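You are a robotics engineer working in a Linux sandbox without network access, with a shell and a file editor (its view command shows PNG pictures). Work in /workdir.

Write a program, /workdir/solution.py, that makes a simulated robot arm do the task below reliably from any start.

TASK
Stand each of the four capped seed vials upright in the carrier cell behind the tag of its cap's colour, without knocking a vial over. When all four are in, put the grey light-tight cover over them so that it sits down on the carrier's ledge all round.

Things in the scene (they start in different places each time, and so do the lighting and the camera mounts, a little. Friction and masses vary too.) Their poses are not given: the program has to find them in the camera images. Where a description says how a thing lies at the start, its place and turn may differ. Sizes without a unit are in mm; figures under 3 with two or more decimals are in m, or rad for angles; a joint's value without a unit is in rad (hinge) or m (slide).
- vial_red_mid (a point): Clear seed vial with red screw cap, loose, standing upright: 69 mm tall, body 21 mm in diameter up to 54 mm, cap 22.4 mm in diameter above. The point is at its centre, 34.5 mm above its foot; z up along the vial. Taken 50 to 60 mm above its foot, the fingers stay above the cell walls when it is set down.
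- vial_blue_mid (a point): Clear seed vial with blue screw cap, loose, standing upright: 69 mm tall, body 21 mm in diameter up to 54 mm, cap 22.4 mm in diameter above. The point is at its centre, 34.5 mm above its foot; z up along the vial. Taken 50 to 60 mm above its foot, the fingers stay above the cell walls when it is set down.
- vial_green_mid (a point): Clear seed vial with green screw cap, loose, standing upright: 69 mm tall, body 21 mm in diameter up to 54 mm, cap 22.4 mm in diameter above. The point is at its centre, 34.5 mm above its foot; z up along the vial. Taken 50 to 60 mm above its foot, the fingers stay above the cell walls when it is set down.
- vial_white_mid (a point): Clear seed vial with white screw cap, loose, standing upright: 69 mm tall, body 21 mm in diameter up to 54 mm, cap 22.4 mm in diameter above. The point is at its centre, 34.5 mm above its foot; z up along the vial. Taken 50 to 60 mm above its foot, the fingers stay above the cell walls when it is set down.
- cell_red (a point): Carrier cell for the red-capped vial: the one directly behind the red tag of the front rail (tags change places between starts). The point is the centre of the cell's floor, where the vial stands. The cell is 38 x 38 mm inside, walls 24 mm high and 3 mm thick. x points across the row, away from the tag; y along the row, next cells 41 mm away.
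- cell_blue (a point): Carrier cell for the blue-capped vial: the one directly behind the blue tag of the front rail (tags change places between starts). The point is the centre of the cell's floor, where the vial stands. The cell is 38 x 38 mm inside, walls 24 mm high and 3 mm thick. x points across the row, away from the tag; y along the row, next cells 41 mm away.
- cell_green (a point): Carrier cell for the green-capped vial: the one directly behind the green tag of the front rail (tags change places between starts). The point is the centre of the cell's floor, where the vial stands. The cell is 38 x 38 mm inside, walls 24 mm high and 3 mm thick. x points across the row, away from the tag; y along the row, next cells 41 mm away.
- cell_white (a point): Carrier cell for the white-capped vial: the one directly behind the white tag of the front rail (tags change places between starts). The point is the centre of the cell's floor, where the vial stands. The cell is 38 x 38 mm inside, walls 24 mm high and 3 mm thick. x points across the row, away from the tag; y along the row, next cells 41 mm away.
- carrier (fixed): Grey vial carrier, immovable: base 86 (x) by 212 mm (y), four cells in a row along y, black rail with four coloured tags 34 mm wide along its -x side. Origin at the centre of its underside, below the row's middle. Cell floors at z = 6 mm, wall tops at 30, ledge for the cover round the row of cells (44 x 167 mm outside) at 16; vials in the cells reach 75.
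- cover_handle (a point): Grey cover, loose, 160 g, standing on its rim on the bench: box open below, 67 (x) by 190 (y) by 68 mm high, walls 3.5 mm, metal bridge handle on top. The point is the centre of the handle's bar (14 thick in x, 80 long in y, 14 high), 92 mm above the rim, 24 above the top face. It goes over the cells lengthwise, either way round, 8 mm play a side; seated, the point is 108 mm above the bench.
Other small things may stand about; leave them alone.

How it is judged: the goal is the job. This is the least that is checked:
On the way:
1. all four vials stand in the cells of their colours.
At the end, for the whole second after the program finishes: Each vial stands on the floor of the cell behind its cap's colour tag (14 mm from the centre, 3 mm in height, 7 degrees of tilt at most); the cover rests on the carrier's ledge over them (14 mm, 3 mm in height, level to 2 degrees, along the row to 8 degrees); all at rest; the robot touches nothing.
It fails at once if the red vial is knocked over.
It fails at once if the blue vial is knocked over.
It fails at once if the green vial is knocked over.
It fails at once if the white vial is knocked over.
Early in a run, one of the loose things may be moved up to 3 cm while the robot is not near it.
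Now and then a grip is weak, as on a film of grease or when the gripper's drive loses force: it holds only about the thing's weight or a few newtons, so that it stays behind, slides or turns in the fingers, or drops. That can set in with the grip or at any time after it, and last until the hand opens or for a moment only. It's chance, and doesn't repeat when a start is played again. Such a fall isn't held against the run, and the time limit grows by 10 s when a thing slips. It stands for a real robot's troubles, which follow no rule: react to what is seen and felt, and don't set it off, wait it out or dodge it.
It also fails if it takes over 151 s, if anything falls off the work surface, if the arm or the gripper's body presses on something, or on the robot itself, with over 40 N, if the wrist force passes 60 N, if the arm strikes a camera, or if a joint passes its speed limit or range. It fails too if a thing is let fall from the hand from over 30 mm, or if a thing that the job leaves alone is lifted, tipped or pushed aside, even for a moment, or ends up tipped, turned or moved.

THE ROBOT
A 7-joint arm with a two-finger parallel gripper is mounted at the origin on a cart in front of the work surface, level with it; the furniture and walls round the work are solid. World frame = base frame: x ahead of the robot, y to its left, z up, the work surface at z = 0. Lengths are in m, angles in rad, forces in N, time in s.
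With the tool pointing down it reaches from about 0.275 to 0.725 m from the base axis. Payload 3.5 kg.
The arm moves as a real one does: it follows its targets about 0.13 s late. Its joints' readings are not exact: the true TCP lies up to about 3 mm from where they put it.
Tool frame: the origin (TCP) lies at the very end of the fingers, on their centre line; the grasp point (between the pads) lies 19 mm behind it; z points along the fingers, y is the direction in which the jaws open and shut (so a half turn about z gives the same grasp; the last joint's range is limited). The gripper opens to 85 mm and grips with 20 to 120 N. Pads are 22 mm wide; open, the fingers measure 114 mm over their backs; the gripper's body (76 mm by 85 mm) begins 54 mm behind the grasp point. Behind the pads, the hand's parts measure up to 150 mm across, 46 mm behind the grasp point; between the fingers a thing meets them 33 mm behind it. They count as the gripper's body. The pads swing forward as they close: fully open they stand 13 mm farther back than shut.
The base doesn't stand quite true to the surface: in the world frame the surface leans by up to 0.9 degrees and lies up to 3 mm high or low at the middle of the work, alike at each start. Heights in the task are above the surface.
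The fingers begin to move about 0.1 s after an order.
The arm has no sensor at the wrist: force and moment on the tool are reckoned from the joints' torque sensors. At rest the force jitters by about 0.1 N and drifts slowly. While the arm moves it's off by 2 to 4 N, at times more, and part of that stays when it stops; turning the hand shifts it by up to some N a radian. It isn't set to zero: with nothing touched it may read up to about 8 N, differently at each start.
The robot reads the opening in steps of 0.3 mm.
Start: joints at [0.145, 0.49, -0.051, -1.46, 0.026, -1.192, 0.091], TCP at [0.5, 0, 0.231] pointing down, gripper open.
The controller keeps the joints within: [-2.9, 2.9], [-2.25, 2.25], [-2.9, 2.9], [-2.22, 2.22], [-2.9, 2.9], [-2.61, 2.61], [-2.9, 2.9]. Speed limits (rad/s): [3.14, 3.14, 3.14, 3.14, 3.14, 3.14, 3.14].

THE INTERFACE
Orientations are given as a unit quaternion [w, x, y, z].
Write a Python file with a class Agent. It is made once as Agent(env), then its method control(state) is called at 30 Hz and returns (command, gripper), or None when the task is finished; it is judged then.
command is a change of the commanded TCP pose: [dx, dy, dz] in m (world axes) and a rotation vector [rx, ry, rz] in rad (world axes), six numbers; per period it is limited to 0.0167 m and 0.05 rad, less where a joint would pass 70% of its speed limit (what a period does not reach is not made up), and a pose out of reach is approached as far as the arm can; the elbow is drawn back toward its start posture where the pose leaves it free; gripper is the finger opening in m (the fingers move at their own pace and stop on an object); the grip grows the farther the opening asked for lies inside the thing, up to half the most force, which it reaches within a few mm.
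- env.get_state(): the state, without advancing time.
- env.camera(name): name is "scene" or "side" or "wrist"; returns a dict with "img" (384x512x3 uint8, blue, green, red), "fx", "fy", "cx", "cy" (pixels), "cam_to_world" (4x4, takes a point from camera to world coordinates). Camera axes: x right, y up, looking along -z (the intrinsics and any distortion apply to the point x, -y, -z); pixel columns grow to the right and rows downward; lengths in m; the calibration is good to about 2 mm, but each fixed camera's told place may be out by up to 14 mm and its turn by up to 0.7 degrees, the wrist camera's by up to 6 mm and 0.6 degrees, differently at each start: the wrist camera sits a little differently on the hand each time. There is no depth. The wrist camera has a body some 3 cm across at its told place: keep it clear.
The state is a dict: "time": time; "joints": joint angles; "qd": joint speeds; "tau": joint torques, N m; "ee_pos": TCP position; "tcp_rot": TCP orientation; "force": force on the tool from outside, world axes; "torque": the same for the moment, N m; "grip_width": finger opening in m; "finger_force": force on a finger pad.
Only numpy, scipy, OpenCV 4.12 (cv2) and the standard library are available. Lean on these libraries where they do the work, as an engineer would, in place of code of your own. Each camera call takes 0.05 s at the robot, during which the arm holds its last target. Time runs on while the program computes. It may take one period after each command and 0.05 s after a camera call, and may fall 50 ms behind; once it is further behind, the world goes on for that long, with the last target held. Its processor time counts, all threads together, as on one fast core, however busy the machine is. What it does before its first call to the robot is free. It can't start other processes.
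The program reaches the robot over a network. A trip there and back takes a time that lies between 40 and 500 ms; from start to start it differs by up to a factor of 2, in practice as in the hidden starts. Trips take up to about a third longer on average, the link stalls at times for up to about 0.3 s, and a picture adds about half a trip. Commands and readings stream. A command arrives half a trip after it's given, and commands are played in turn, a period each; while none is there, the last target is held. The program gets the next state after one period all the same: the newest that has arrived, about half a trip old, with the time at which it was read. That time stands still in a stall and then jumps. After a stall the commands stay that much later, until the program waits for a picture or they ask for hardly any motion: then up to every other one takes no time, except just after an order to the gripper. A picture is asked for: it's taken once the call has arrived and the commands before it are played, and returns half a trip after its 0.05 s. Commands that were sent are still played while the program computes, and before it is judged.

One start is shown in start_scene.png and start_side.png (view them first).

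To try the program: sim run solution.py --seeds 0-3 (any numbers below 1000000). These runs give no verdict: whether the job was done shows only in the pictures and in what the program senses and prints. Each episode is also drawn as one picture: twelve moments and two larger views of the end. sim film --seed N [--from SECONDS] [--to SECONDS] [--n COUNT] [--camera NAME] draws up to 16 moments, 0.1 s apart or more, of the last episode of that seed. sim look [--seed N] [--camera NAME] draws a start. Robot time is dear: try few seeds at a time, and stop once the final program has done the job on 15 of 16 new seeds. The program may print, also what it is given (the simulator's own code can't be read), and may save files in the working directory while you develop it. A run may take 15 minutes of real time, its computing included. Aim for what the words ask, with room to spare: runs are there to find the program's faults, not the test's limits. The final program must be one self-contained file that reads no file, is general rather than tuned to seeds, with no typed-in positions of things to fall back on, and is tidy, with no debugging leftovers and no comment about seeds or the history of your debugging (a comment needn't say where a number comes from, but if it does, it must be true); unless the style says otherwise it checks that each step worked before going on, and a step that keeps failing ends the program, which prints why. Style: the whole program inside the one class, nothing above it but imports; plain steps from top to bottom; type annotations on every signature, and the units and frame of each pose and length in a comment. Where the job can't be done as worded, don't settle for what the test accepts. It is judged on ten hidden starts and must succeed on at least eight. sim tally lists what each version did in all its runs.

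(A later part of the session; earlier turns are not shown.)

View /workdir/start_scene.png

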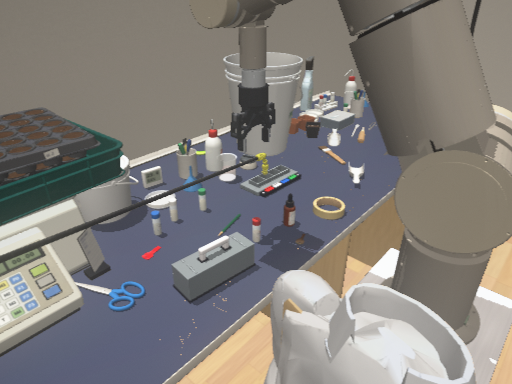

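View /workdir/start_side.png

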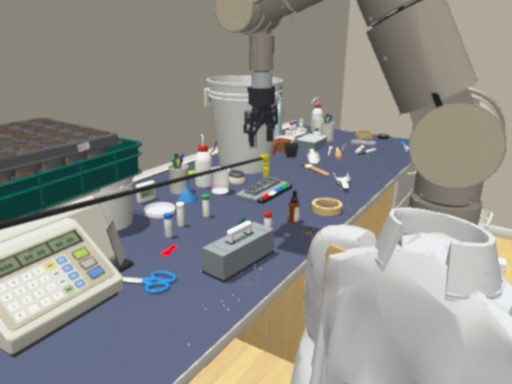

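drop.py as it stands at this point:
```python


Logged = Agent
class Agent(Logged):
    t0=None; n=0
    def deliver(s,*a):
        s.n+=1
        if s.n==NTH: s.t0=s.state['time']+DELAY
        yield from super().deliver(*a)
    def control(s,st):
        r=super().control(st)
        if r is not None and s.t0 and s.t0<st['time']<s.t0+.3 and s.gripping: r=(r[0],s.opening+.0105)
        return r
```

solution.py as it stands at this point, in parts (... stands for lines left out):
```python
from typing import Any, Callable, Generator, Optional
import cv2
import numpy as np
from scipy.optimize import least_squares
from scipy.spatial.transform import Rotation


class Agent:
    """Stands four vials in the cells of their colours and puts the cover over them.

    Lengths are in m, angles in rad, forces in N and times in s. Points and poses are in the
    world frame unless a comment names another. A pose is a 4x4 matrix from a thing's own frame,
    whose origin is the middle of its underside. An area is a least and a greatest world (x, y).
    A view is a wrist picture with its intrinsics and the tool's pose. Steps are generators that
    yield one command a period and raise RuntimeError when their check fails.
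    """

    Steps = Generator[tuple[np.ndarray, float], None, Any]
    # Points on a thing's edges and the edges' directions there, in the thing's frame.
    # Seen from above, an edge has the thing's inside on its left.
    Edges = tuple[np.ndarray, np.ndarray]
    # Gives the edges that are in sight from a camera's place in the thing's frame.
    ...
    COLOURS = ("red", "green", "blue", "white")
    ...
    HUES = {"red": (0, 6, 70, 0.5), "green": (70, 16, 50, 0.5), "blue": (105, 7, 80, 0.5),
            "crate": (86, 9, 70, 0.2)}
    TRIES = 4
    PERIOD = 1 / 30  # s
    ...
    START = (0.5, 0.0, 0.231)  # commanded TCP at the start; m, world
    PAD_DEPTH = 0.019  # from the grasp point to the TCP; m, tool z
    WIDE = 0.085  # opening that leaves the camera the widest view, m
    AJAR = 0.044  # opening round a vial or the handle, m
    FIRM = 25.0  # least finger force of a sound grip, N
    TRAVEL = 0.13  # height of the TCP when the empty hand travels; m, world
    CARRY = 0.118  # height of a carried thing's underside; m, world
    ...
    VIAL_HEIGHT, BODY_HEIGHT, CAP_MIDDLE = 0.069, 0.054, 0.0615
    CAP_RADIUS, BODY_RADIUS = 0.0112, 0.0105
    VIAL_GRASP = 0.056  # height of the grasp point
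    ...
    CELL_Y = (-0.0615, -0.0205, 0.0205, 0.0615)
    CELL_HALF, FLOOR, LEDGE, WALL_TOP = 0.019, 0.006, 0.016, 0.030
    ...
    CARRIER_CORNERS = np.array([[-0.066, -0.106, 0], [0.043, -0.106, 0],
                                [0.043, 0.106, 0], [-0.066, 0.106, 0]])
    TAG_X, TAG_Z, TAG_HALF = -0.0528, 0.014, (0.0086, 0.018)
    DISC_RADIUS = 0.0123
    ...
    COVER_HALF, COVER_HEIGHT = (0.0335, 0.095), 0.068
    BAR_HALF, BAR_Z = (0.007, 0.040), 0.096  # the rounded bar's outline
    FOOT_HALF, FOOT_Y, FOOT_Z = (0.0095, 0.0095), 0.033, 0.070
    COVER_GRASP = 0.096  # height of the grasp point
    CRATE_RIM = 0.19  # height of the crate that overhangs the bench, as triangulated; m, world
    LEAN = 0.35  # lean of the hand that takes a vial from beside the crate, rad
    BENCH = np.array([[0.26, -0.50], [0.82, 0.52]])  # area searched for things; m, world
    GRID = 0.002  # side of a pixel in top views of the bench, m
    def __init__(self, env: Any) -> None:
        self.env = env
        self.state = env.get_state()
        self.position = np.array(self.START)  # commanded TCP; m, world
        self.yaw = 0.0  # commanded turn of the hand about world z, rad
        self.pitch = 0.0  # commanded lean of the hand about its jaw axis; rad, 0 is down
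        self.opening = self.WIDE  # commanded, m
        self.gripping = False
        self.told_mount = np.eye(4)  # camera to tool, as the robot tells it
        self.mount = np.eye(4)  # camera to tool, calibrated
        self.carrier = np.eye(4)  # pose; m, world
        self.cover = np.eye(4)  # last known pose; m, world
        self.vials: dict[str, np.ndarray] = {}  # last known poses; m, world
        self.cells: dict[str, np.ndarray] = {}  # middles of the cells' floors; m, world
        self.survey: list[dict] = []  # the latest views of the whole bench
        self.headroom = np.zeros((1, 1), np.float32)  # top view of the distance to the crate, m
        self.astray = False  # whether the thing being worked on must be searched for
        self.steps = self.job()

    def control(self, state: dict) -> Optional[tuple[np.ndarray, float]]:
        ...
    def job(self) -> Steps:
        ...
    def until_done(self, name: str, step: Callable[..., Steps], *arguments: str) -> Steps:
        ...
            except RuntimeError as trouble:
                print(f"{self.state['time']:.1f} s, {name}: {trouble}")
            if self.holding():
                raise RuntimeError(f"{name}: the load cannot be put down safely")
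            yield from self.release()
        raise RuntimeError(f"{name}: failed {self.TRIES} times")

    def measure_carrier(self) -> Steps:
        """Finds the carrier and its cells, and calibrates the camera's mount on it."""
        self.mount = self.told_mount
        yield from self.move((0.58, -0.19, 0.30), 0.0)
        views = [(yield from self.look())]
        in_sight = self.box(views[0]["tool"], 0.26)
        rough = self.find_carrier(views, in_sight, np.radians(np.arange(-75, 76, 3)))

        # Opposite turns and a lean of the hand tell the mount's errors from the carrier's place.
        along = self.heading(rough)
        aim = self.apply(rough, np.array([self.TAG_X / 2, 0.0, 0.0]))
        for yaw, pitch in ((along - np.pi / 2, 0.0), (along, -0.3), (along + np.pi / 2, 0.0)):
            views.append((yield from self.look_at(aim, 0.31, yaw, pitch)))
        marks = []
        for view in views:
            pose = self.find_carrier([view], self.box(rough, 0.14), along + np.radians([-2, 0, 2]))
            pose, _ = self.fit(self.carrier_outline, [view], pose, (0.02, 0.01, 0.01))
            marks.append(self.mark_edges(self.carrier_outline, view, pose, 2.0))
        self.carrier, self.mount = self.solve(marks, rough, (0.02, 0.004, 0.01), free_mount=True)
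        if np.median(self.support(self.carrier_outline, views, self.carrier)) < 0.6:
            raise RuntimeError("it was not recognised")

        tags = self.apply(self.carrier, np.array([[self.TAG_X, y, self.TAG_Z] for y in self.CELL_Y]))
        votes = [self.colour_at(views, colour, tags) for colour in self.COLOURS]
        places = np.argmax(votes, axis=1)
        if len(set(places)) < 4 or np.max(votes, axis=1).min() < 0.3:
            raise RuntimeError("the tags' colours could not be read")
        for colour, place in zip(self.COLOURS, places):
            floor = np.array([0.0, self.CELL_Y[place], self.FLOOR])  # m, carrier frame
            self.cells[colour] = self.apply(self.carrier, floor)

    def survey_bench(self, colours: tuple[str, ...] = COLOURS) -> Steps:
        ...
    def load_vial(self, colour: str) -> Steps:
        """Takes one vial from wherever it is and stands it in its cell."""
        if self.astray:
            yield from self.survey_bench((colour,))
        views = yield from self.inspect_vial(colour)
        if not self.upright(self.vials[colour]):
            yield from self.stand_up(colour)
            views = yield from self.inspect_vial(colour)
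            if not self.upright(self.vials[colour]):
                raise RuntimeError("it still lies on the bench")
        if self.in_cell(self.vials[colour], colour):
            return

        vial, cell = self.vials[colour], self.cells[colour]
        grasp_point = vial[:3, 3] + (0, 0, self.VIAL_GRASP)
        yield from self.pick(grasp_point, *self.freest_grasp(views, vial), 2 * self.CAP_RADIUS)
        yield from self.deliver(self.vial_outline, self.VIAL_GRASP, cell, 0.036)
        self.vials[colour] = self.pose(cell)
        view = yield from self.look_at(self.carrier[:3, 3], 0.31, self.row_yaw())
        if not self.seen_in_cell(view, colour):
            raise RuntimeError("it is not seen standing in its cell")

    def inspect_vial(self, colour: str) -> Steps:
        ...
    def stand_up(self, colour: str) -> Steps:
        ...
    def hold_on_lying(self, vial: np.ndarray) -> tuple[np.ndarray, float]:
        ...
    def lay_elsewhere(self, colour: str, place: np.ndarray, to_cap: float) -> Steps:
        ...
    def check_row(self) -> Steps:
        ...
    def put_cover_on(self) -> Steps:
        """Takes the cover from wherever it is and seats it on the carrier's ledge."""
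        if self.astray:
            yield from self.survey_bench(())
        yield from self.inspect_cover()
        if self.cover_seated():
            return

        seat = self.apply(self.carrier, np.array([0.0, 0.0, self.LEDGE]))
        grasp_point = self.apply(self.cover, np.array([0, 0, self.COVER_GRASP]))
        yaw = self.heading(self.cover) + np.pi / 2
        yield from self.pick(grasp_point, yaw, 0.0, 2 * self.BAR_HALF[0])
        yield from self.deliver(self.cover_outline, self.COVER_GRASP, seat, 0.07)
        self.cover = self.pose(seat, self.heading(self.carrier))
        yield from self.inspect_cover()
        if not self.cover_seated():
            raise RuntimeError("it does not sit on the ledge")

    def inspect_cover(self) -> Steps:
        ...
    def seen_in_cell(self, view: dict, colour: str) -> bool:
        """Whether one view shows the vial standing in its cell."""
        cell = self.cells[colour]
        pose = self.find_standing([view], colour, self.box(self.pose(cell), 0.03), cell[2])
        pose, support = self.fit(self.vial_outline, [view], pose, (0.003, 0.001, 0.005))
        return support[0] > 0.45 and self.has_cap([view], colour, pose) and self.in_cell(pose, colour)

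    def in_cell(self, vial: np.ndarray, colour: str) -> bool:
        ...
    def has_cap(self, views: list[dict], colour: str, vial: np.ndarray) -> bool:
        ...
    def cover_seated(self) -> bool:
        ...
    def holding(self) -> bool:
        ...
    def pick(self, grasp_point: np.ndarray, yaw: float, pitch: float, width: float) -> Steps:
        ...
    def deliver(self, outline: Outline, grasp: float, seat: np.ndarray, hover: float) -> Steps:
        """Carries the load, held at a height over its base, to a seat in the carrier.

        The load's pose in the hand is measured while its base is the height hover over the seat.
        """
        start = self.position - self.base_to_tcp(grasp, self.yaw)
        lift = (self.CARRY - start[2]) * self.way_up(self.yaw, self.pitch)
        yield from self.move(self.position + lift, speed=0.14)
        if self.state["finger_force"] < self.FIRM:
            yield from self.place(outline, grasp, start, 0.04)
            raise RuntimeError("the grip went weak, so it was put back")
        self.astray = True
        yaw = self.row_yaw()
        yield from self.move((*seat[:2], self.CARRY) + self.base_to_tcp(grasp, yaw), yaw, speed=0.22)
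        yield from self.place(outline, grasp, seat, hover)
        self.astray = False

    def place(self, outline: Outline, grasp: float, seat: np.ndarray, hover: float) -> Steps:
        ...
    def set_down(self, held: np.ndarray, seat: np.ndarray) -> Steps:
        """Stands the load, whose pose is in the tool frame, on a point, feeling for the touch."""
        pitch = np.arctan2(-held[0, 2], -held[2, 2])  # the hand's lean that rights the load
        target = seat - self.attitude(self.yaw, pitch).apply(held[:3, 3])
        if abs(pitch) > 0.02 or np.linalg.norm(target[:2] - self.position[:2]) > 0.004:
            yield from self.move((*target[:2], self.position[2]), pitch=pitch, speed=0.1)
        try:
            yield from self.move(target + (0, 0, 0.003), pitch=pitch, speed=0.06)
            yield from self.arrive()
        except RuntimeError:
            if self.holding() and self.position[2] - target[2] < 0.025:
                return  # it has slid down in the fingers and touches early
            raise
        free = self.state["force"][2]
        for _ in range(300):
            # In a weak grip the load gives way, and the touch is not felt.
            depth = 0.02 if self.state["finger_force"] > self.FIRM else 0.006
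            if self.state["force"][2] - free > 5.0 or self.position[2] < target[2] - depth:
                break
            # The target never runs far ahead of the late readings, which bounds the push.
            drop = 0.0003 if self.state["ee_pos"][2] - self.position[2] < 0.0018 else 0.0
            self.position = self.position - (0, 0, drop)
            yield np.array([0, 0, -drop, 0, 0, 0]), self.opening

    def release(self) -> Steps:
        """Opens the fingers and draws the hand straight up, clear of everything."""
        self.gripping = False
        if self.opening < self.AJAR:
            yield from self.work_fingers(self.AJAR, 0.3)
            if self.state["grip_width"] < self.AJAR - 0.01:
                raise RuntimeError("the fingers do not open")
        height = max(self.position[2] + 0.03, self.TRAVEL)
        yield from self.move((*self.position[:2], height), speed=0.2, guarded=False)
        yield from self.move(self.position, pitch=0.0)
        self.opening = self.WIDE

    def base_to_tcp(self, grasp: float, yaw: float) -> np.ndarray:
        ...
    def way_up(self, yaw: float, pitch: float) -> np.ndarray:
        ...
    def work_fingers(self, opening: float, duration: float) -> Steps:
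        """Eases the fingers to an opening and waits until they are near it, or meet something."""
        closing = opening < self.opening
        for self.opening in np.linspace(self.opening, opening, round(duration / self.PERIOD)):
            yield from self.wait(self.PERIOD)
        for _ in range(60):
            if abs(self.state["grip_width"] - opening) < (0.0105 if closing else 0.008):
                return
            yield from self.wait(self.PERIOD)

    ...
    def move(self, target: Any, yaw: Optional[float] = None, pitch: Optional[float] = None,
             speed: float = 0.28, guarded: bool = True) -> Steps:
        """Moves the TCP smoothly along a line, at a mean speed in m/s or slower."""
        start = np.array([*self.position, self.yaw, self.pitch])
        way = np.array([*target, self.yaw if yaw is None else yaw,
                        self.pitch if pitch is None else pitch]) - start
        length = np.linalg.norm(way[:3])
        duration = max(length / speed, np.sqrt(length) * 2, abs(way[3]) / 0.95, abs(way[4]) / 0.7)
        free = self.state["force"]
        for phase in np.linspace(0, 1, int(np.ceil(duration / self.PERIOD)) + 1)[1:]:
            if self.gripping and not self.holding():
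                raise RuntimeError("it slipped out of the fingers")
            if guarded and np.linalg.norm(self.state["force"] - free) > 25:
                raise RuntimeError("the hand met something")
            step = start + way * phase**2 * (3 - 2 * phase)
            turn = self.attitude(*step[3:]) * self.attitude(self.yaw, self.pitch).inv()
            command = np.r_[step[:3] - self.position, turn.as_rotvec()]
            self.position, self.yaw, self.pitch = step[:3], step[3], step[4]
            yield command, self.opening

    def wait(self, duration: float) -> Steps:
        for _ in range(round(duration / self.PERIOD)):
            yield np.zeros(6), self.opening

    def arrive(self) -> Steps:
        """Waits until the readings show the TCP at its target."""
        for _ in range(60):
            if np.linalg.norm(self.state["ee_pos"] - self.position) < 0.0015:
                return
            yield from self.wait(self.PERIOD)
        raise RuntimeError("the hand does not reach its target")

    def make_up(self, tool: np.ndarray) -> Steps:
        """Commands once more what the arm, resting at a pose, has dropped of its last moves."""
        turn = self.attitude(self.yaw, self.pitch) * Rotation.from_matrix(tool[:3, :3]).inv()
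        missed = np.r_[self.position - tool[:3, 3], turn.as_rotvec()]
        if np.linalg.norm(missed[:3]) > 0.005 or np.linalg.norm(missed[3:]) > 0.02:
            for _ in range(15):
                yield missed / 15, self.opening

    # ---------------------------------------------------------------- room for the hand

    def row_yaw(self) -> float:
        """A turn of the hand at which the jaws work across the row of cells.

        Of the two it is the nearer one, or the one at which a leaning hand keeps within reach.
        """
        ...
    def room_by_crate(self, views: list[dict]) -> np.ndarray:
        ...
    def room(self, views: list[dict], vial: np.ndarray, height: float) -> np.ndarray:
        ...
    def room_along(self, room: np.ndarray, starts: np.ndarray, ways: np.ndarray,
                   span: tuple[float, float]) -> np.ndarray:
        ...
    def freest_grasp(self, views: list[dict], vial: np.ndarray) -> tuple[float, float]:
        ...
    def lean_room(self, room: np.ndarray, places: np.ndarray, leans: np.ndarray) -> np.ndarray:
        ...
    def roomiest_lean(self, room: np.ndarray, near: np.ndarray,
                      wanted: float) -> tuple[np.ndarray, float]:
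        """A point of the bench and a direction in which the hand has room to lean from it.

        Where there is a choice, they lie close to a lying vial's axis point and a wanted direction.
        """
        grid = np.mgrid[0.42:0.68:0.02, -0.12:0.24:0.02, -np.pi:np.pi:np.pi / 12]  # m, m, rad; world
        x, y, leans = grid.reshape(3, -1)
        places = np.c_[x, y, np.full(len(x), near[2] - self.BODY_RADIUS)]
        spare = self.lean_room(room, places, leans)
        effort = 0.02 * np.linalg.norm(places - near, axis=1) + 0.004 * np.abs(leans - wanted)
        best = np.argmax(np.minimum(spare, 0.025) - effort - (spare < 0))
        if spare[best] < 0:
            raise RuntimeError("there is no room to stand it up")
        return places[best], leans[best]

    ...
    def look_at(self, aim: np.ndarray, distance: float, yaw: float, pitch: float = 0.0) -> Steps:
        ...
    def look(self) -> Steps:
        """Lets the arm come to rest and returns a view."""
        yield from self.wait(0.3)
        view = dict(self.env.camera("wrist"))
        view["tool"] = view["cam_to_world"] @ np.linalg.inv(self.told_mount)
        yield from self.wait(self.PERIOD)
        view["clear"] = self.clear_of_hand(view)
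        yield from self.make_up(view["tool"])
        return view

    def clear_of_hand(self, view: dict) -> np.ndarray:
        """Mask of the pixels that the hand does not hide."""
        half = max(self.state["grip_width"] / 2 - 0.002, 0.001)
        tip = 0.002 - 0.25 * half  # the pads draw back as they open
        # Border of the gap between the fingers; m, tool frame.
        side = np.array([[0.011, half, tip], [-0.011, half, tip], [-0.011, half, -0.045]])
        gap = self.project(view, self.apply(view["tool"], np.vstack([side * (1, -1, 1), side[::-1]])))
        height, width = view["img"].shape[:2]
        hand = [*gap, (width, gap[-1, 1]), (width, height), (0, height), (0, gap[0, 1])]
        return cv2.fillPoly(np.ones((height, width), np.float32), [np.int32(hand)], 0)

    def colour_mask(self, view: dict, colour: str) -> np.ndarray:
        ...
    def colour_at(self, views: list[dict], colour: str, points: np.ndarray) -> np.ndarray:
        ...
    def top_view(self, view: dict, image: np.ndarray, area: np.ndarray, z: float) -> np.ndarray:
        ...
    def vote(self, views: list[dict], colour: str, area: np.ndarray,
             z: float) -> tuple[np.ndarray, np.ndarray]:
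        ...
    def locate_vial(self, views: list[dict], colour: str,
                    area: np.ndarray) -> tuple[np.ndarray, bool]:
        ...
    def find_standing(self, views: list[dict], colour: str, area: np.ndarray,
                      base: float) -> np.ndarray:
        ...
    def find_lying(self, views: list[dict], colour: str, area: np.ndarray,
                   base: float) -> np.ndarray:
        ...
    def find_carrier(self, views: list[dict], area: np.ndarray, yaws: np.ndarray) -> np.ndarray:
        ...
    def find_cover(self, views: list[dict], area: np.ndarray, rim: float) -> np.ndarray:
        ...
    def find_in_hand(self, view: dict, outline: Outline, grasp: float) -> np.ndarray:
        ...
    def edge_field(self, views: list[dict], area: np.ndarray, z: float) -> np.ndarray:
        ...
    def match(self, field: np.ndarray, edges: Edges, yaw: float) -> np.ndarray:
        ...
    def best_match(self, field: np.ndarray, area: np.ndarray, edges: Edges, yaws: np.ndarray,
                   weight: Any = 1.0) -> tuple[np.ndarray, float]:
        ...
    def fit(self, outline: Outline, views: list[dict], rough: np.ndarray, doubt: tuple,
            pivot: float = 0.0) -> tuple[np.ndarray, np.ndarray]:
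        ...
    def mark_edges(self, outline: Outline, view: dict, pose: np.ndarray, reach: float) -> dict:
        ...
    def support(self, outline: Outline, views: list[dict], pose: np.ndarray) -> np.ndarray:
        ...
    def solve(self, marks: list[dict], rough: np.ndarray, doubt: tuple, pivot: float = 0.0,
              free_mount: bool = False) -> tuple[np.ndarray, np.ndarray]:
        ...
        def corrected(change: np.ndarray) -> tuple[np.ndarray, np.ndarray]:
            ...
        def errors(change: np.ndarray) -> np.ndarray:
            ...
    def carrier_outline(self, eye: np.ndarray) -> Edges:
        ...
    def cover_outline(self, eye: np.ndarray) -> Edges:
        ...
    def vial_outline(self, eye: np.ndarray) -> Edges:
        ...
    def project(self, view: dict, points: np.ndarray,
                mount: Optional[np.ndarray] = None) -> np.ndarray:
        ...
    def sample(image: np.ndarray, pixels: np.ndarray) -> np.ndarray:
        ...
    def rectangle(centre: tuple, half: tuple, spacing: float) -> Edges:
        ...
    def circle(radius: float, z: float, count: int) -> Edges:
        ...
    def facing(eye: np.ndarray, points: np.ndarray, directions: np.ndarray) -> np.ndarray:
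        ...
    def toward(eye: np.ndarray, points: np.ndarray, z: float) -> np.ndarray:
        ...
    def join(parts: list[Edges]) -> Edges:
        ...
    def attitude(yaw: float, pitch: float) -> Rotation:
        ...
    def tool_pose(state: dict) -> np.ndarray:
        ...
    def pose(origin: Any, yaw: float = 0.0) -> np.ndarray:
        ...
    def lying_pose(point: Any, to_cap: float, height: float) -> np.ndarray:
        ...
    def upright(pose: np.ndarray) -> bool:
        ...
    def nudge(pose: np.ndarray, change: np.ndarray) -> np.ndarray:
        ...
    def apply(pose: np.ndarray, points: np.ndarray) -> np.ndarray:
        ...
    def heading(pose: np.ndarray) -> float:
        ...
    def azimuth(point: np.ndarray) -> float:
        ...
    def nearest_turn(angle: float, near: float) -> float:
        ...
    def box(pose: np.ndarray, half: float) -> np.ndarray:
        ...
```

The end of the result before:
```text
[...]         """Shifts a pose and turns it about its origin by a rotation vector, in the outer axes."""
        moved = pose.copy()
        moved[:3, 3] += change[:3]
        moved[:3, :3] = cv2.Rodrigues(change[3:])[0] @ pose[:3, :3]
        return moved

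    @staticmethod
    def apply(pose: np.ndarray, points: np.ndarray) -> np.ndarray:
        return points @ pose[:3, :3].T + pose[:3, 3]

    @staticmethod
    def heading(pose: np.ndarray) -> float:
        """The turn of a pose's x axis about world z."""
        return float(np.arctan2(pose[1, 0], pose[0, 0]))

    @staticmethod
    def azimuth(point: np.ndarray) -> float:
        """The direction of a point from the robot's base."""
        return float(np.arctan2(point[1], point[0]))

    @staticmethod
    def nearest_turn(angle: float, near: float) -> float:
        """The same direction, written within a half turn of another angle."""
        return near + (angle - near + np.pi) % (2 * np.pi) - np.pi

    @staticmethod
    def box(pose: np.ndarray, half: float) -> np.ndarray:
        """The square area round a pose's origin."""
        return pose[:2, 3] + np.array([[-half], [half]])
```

```bash
cd /workdir; python3 - <<'E'
s=open('solution.py').read()
def rep(a,b):
    global s
    assert s.count(a)==1,a
    s=s.replace(a,b)
def cut(a,b,new):
    global s
    i=s.index(a);j=s.index(b,i);s=s[:i]+new+s[j:]
cut("    def arrive","    # ---------------------------------------------------------------- room",'''    def arrive(self) -> Steps:
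        """Waits until the readings show the TCP at its target, and makes up what is missing."""
        for _ in range(3):
            for _ in range(36):
                if np.linalg.norm(self.state["ee_pos"] - self.position) < 0.0015:
                    return
                if self.state["force"][2] - self.free_force[2] > 12:
                    raise RuntimeError("the hand met something")
                yield from self.wait(self.PERIOD)
            # The controller drops what a joint's speed limit does not let it do in time.
            actual = Rotation.from_matrix(self.tool_pose(self.state)[:3, :3])
            turn = self.attitude(self.yaw, self.pitch) * actual.inv()
            missed = np.r_[self.position - self.state["ee_pos"], turn.as_rotvec()]  # m, rad; world
            for _ in range(15):
                yield missed / 15, self.opening
        raise RuntimeError("the hand does not reach its target")

''')
rep("""        yield from self.make_up(view["tool"])
""","""        if np.linalg.norm(view["tool"][:3, 3] - self.position) > 0.004:
            yield from self.arrive()
""")
rep("""        free = self.state["force"]
        for phase""","""        self.free_force = self.state["force"]
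        most_force = 25 + 4 * abs(way[3])  # turning the hand shifts the reading; N
        for phase""")
rep("""self.state["force"] - free) > 25:""","""self.state["force"] - self.free_force) > most_force:""")
rep("""        self.gripping = False
        self.told""","""        self.gripping = False
        self.free_force = self.state["force"]  # read at the start of the last move; N, world
        self.told""")
rep("""        for self.opening in np.linspace(self.opening, opening, round(duration / self.PERIOD)):
            yield from self.wait(self.PERIOD)
""","""        for order in np.linspace(self.opening, opening, round(duration / self.PERIOD)):
            self.opening = float(order)
            yield from self.wait(self.PERIOD)
""")
rep("""        closing = opening < self.opening
""","")
rep("(0.0105 if closing else 0.008)","0.01")
rep('''"""Eases the fingers to an opening and waits until they are near it, or meet something."""''','''"""Eases the fingers to an opening, m, and waits until the readings show them near it."""''')
rep("""        tags = self.apply(self.carrier, np.array([[self.TAG_X, y, self.TAG_Z] for y in self.CELL_Y]))
        votes = [self.colour_at(views, colour, tags) for colour in self.COLOURS]
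""","""        tags = np.array([[self.TAG_X, y, self.TAG_Z] for y in self.CELL_Y])  # m, carrier frame
        votes = [self.colour_at(views, colour, self.apply(self.carrier, tags))
                 for colour in self.COLOURS]
""")
rep("""        return support[0] > 0.45 and self.has_cap([view], colour, pose) and self.in_cell(pose, colour)
""","""        seen = support[0] > 0.45 and self.has_cap([view], colour, pose)
        return seen and self.in_cell(pose, colour)
""")
rep("""        yield from self.move((*seat[:2], self.CARRY) + self.base_to_tcp(grasp, yaw), yaw, speed=0.22)
""","""        over_seat = (*seat[:2], self.CARRY) + self.base_to_tcp(grasp, yaw)  # m, world
        yield from self.move(over_seat, yaw, speed=0.22)
""")
rep("""        grid = np.mgrid[0.42:0.68:0.02, -0.12:0.24:0.02, -np.pi:np.pi:np.pi / 12]  # m, m, rad; world
""","""        # The choices; m and rad, world.
        grid = np.mgrid[0.42:0.68:0.02, -0.12:0.24:0.02, -np.pi:np.pi:np.pi / 12]
""")
rep("""        gap = self.project(view, self.apply(view["tool"], np.vstack([side * (1, -1, 1), side[::-1]])))
""","""        border = np.vstack([side * (1, -1, 1), side[::-1]])
        gap = self.project(view, self.apply(view["tool"], border))
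""")
rep("""    Lengths are in m, angles in rad, forces in N and times in s. Points and poses are in the
    world frame unless a comment names another. A pose is a 4x4 matrix from a thing's own frame,
    whose origin is the middle of its underside. An area is a least and a greatest world (x, y).
    A view is a wrist picture with its intrinsics and the tool's pose. Steps are generators that
    yield one command a period and raise RuntimeError when their check fails.
""","""    All lengths are in m, angles in rad, forces in N and times in s. Points and poses are in the
    world frame unless a comment names another. A pose is a 4x4 matrix from a thing's own frame,
    whose origin is the middle of its underside. An area is a least and a greatest world (x, y).
    A view is a wrist picture with its intrinsics and the tool's pose; its support is the share
    of a thing's outline that lies on its edges. Steps are generators that yield one command a
    period and raise RuntimeError when their check fails.
""")
rep("        yield from self.move((0.58, -0.19, 0.30), 0.0)\n","        yield from self.move((0.58, -0.19, 0.30), 0.0)  # overlooks the bench's right; m, world\n")
rep("""        vial, cell = self.vials[colour], self.cells[colour]
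        grasp_point = vial[:3, 3] + (0, 0, self.VIAL_GRASP)
""","""        vial, cell = self.vials[colour], self.cells[colour]
        grasp_point = vial[:3, 3] + (0, 0, self.VIAL_GRASP)  # m, world
""")
rep("self.VIAL_GRASP, cell, 0.036)","self.VIAL_GRASP, cell, hover=0.036)")
rep("self.COVER_GRASP, seat, 0.07)","self.COVER_GRASP, seat, hover=0.07)")
rep("grasp, start, 0.04)","grasp, start, hover=0.04)")
rep("np.array([0.0, 0.0, self.LEDGE]))\n","np.array([0.0, 0.0, self.LEDGE]))  # m, world\n")
rep("np.array([0, 0, self.COVER_GRASP]))\n","np.array([0, 0, self.COVER_GRASP]))  # m, world\n")
open('solution.py','w').write(s)
t=open('tail.py').read()
i=t.index("    def make_up");j=t.index("    def measure_carrier")
t=t[:i]+'''    def arrive(s):
        n=0
        for c in super().arrive():
            if c[0].any() and not n: s.P(' MAKEUP',c[0]*15); n=1
            yield c
'''+t[j:]
open('tail.py','w').write(t)
E
awk 'length>100{print FILENAME": "FNR": "length}' solution.py; sed -n 272,480p solution.py
mk(){ cat solution.py tail.py > dbg.py; sed "s/NTH/$1/;s/DELAY/$2/" drop.py | cat dbg.py - > dtest.py; }; 
sed -i 's/def deliver(s,\*a):/def place(s,*a,**k):/; s/super().deliver(\*a)/super().place(*a,**k)/' drop.py; mk 2 0.15; sim run dtest.py --seeds 12
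```

```text
        if self.cover_seated():
            return

        seat = self.apply(self.carrier, np.array([0.0, 0.0, self.LEDGE]))  # m, world
        grasp_point = self.apply(self.cover, np.array([0, 0, self.COVER_GRASP]))  # m, world
        yaw = self.heading(self.cover) + np.pi / 2
        yield from self.pick(grasp_point, yaw, 0.0, 2 * self.BAR_HALF[0])
        yield from self.deliver(self.cover_outline, self.COVER_GRASP, seat, hover=0.07)
        self.cover = self.pose(seat, self.heading(self.carrier))
        yield from self.inspect_cover()
        if not self.cover_seated():
            raise RuntimeError("it does not sit on the ledge")

    def inspect_cover(self) -> Steps:
        """Measures the cover from two places, or more if it is hidden."""
        views = []
        # The camera's offsets; m, cover x. Seen from the robot's side, the cover's long edges
        # stand clear of the carrier's, which is of the same grey.
        over_carrier = np.linalg.norm(self.cover[:2, 3] - self.carrier[:2, 3]) < 0.1
        for side in (-0.17, -0.07, -0.12, 0.07) if over_carrier else (-0.07, 0.07, 0.0, 0.12):
            aim = self.apply(self.cover, np.array([side, 0.0, 0.0]))
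            views.append((yield from self.look_at(aim, 0.41, self.heading(self.cover) + np.pi / 2)))
            if len(views) < 2:
                continue
            for rim in (self.cover[2, 3], *(self.carrier[2, 3] + (0, self.LEDGE, self.WALL_TOP))):
                pose = self.find_cover(views, self.box(self.cover, 0.16), rim)
                pose, support = self.fit(self.cover_outline, views, pose, (0.02, 0.01, 0.02))
                if np.sort(support)[-2] > 0.65:
                    self.cover = pose
                    return
        self.astray = True
        raise RuntimeError("it is not seen standing on its rim where it was")

    # ---------------------------------------------------------------- checks

    def seen_in_cell(self, view: dict, colour: str) -> bool:
        """Whether one view shows the vial standing in its cell."""
        cell = self.cells[colour]
        pose = self.find_standing([view], colour, self.box(self.pose(cell), 0.03), cell[2])
        pose, support = self.fit(self.vial_outline, [view], pose, (0.003, 0.001, 0.005))
        seen = support[0] > 0.45 and self.has_cap([view], colour, pose)
        return seen and self.in_cell(pose, colour)

    def in_cell(self, vial: np.ndarray, colour: str) -> bool:
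        offset = vial[:3, 3] - self.cells[colour]
        return self.upright(vial) and np.hypot(*offset[:2]) < 0.012 and abs(offset[2]) < 0.008

    def has_cap(self, views: list[dict], colour: str, vial: np.ndarray) -> bool:
        """Whether the one view, or any two, show the colour where the vial has its cap."""
        middle = self.apply(vial, np.array([[0, 0, self.CAP_MIDDLE]]))
        sightings = np.sort([self.colour_at([view], colour, middle)[0] for view in views])
        return sightings[-2:].min() > 0.35

    def cover_seated(self) -> bool:
        cover = np.linalg.inv(self.carrier) @ self.cover  # carrier frame
        return (np.abs(cover[:2, 3]).max() < 0.01 and abs(cover[2, 3] - self.LEDGE) < 0.005
                and np.hypot(*cover[:2, 2]) < 0.05 and abs(cover[1, 0]) < 0.12)

    def holding(self) -> bool:
        """Whether something keeps the closing fingers apart."""
        return self.gripping and self.state["grip_width"] > self.opening + 0.003

    # ---------------------------------------------------------------- handling

    def pick(self, grasp_point: np.ndarray, yaw: float, pitch: float, width: float) -> Steps:
        """Comes down on a world point and closes firmly on a thing of the given width."""
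        target = grasp_point + self.attitude(yaw, pitch).apply((0, 0, self.PAD_DEPTH))
        self.opening = self.AJAR
        yield from self.move(self.position, yaw)
        rise = max(self.TRAVEL - target[2], 0.05)
        yield from self.move(target + rise * self.way_up(yaw, pitch), pitch=pitch)
        yield from self.move(target, speed=0.12)
        yield from self.arrive()
        yield from self.work_fingers(width - 0.008, 0.5)
        yield from self.wait(0.3)
        if abs(self.state["grip_width"] - width) > 0.0035:
            raise RuntimeError("the fingers did not close on it")
        if self.state["finger_force"] < self.FIRM:
            raise RuntimeError("the grip is weak")
        self.gripping = True

    def deliver(self, outline: Outline, grasp: float, seat: np.ndarray, hover: float) -> Steps:
        """Carries the load, held at a height over its base, to a seat in the carrier.

        The load's pose in the hand is measured while its base is the height hover over the seat.
        """
        start = self.position - self.base_to_tcp(grasp, self.yaw)
        lift = (self.CARRY - start[2]) * self.way_up(self.yaw, self.pitch)
        yield from self.move(self.position + lift, speed=0.14)
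        if self.state["finger_force"] < self.FIRM:
            yield from self.place(outline, grasp, start, hover=0.04)
            raise RuntimeError("the grip went weak, so it was put back")
        self.astray = True
        yaw = self.row_yaw()
        over_seat = (*seat[:2], self.CARRY) + self.base_to_tcp(grasp, yaw)  # m, world
        yield from self.move(over_seat, yaw, speed=0.22)
        yield from self.place(outline, grasp, seat, hover)
        self.astray = False

    def place(self, outline: Outline, grasp: float, seat: np.ndarray, hover: float) -> Steps:
        """Looks how the load sits in the fingers, stands it on a seat and lets go."""
        yield from self.move(seat + (0, 0, hover) + self.base_to_tcp(grasp, self.yaw), speed=0.12)
        view = yield from self.look()
        held = np.linalg.inv(view["tool"]) @ self.find_in_hand(view, outline, grasp)  # tool frame
        yield from self.set_down(held, seat)
        yield from self.release()

    def set_down(self, held: np.ndarray, seat: np.ndarray) -> Steps:
        """Stands the load, whose pose is in the tool frame, on a point, feeling for the touch."""
        pitch = np.arctan2(-held[0, 2], -held[2, 2])  # the hand's lean that rights the load
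        target = seat - self.attitude(self.yaw, pitch).apply(held[:3, 3])
        if abs(pitch) > 0.02 or np.linalg.norm(target[:2] - self.position[:2]) > 0.004:
            yield from self.move((*target[:2], self.position[2]), pitch=pitch, speed=0.1)
        try:
            yield from self.move(target + (0, 0, 0.003), pitch=pitch, speed=0.06)
            yield from self.arrive()
        except RuntimeError:
            if self.holding() and self.position[2] - target[2] < 0.025:
                return  # it has slid down in the fingers and touches early
            raise
        free = self.state["force"][2]
        for _ in range(300):
            # In a weak grip the load gives way, and the touch is not felt.
            depth = 0.02 if self.state["finger_force"] > self.FIRM else 0.006
            if self.state["force"][2] - free > 5.0 or self.position[2] < target[2] - depth:
                break
            # The target never runs far ahead of the late readings, which bounds the push.
            drop = 0.0003 if self.state["ee_pos"][2] - self.position[2] < 0.0018 else 0.0
            self.position = self.position - (0, 0, drop)
            yield np.array([0, 0, -drop, 0, 0, 0]), self.opening

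    def release(self) -> Steps:
        """Opens the fingers and draws the hand straight up, clear of everything."""
        self.gripping = False
        if self.opening < self.AJAR:
            yield from self.work_fingers(self.AJAR, 0.3)
            if self.state["grip_width"] < self.AJAR - 0.01:
                raise RuntimeError("the fingers do not open")
        height = max(self.position[2] + 0.03, self.TRAVEL)
        yield from self.move((*self.position[:2], height), speed=0.2, guarded=False)
        yield from self.move(self.position, pitch=0.0)
        self.opening = self.WIDE

    def base_to_tcp(self, grasp: float, yaw: float) -> np.ndarray:
        """From the base of an upright load, held at a height over it, to the TCP; m, world."""
        return self.attitude(yaw, self.pitch).apply((0, 0, self.PAD_DEPTH)) + (0, 0, grasp)

    def way_up(self, yaw: float, pitch: float) -> np.ndarray:
        """The hand's way per metre of rise: back along its fingers, unless it leans far."""
        slant = np.tan(pitch) if abs(pitch) <= self.LEAN else 0.0
        return np.array([slant * np.cos(yaw), slant * np.sin(yaw), 1.0])

    def work_fingers(self, opening: float, duration: float) -> Steps:
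        """Eases the fingers to an opening, m, and waits until the readings show them near it."""
        for order in np.linspace(self.opening, opening, round(duration / self.PERIOD)):
            self.opening = float(order)
            yield from self.wait(self.PERIOD)
        for _ in range(60):
            if abs(self.state["grip_width"] - opening) < 0.01:
                return
            yield from self.wait(self.PERIOD)

    # ---------------------------------------------------------------- motion

    def move(self, target: Any, yaw: Optional[float] = None, pitch: Optional[float] = None,
             speed: float = 0.28, guarded: bool = True) -> Steps:
        """Moves the TCP smoothly along a line, at a mean speed in m/s or slower."""
        start = np.array([*self.position, self.yaw, self.pitch])
        way = np.array([*target, self.yaw if yaw is None else yaw,
                        self.pitch if pitch is None else pitch]) - start
        length = np.linalg.norm(way[:3])
        duration = max(length / speed, np.sqrt(length) * 2, abs(way[3]) / 0.95, abs(way[4]) / 0.7)
        self.free_force = self.state["force"]
        most_force = 25 + 4 * abs(way[3])  # turning the hand shifts the reading; N
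        for phase in np.linspace(0, 1, int(np.ceil(duration / self.PERIOD)) + 1)[1:]:
            if self.gripping and not self.holding():
                raise RuntimeError("it slipped out of the fingers")
            if guarded and np.linalg.norm(self.state["force"] - self.free_force) > most_force:
                raise RuntimeError("the hand met something")
            step = start + way * phase**2 * (3 - 2 * phase)
            turn = self.attitude(*step[3:]) * self.attitude(self.yaw, self.pitch).inv()
            command = np.r_[step[:3] - self.position, turn.as_rotvec()]
            self.position, self.yaw, self.pitch = step[:3], step[3], step[4]
            yield command, self.opening

    def wait(self, duration: float) -> Steps:
        for _ in range(round(duration / self.PERIOD)):
            yield np.zeros(6), self.opening

    def arrive(self) -> Steps:
        """Waits until the readings show the TCP at its target, and makes up what is missing."""
        for _ in range(3):
            for _ in range(36):
                if np.linalg.norm(self.state["ee_pos"] - self.position) < 0.0015:
                    return
                if self.state["force"][2] - self.free_force[2] > 12:
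                    raise RuntimeError("the hand met something")
                yield from self.wait(self.PERIOD)
            # The controller drops what a joint's speed limit does not let it do in time.
            actual = Rotation.from_matrix(self.tool_pose(self.state)[:3, :3])
            turn = self.attitude(self.yaw, self.pitch) * actual.inv()
            missed = np.r_[self.position - self.state["ee_pos"], turn.as_rotvec()]  # m, rad; world
            for _ in range(15):
                yield missed / 15, self.opening
        raise RuntimeError("the hand does not reach its target")

    # ---------------------------------------------------------------- room for the hand

    def row_yaw(self) -> float:
seed 12: ran (147.74 s, 5.33 s of it while the program computed)
  peaks (forces smoothed over 0.04 s; joint_speed as a share of its limit): {'wrist_N': 13.08, 'joint_speed': 0.55}
  printed:
    [8.7] carrier [ 0.5938 -0.2711 -0.0029] -0.227 mount [-0.0014 -0.0013  0.0056] lag 0.27
    [20.6]  vial red True [ 0.6659  0.0942 -0.0061] [-0.  0.  1.] [0.94 0.98]
    [20.6]  grasp [2.32 0.  ] crate [0.154 0.048]
    [29.9]  down held [-0.001  -0.0008  0.0403] [ 0. -0.] [0.97] touch -0.0022 59
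    [34.8]  vial green True [ 0.5248 -0.0661 -0.0051] [-0.  0.  1.] [0.94 0.9 ]
    [34.8]  grasp [1.71 0.  ] crate [0.295 0.048]
    [39.5]  WEAK [ 0.5995 -0.2518  0.1416] 0.0
    40.4 s, green vial: it slipped out of the fingers
    [51.5]  vial green True [ 0.4553 -0.1211  0.008 ] [-0.46 -0.89  0.02] [0.73 0.81 0.   0.84 0.79 0.79 0.94]
    [56.1]  vial green True [ 0.4538 -0.1219  0.0067] [-0.44 -0.9   0.  ] [0.9  0.98]
    [68.6]  down held [0.    0.    0.005] [0. 0.] [0.9  0.98] touch -0.0035 59
    [75.0]  vial green True [0.6408 0.0739 0.0059] [ 0.01 -1.   -0.01] [1.   0.96]
    [85.9]  down held [ 0.0346 -0.0007  0.0363] [-0.71  0.  ] [1.   0.96] touch -0.0038 59
    [90.3]  vial green True [ 0.6417 -0.0176 -0.005 ] [-0.  0.  1.] [0.94 1.  ]
    [90.3]  grasp [1.37 0.  ] crate [0.178 0.048]
    [98.4]  down held [-0.0015 -0.0007  0.0406] [ 0. -0.] [1.] touch -0.0035 59
    [103.8]  vial blue True [ 0.705   0.0497 -0.0064] [-0.  0.  1.] [0.92 0.96]
    [103.8]  grasp [0.07 0.  ] crate [0.115 0.048]
    [112.7]  WEAK [ 0.6082 -0.2097  0.0451] 23.8
    [113.4]  down held [-0.0016 -0.0006  0.0406] [ 0. -0.] [0.87] touch -0.0008 59
    [118.5]  vial white True [ 0.4545 -0.0236 -0.0043] [0. 0. 1.] [0.98 1.  ]
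    [118.5]  grasp [1.34 0.  ] crate [0.365 0.048]
    [126.6]  down held [-0.0021 -0.0001  0.04  ] [ 0. -0.] [0.9] touch -0.0029 59
    [133.0]  cover [ 0.4669  0.2508 -0.0086] [-0.0054  0.0014] 0.26 [1.   0.99]
    [142.5]  down held [-0.0013 -0.0008  0.0787] [ 0. -0.] [0.82] touch -0.0031 60
    [146.0]  cover [ 0.595  -0.2715  0.0128] [0.0046 0.0042] -0.22 [1.   0.99]
    Done at 146.0 s: four vials in their cells, cover seated.
    saved 19919
seed 12 drawn, picture: /workdir/pics/film_17_12.png
1 run
```

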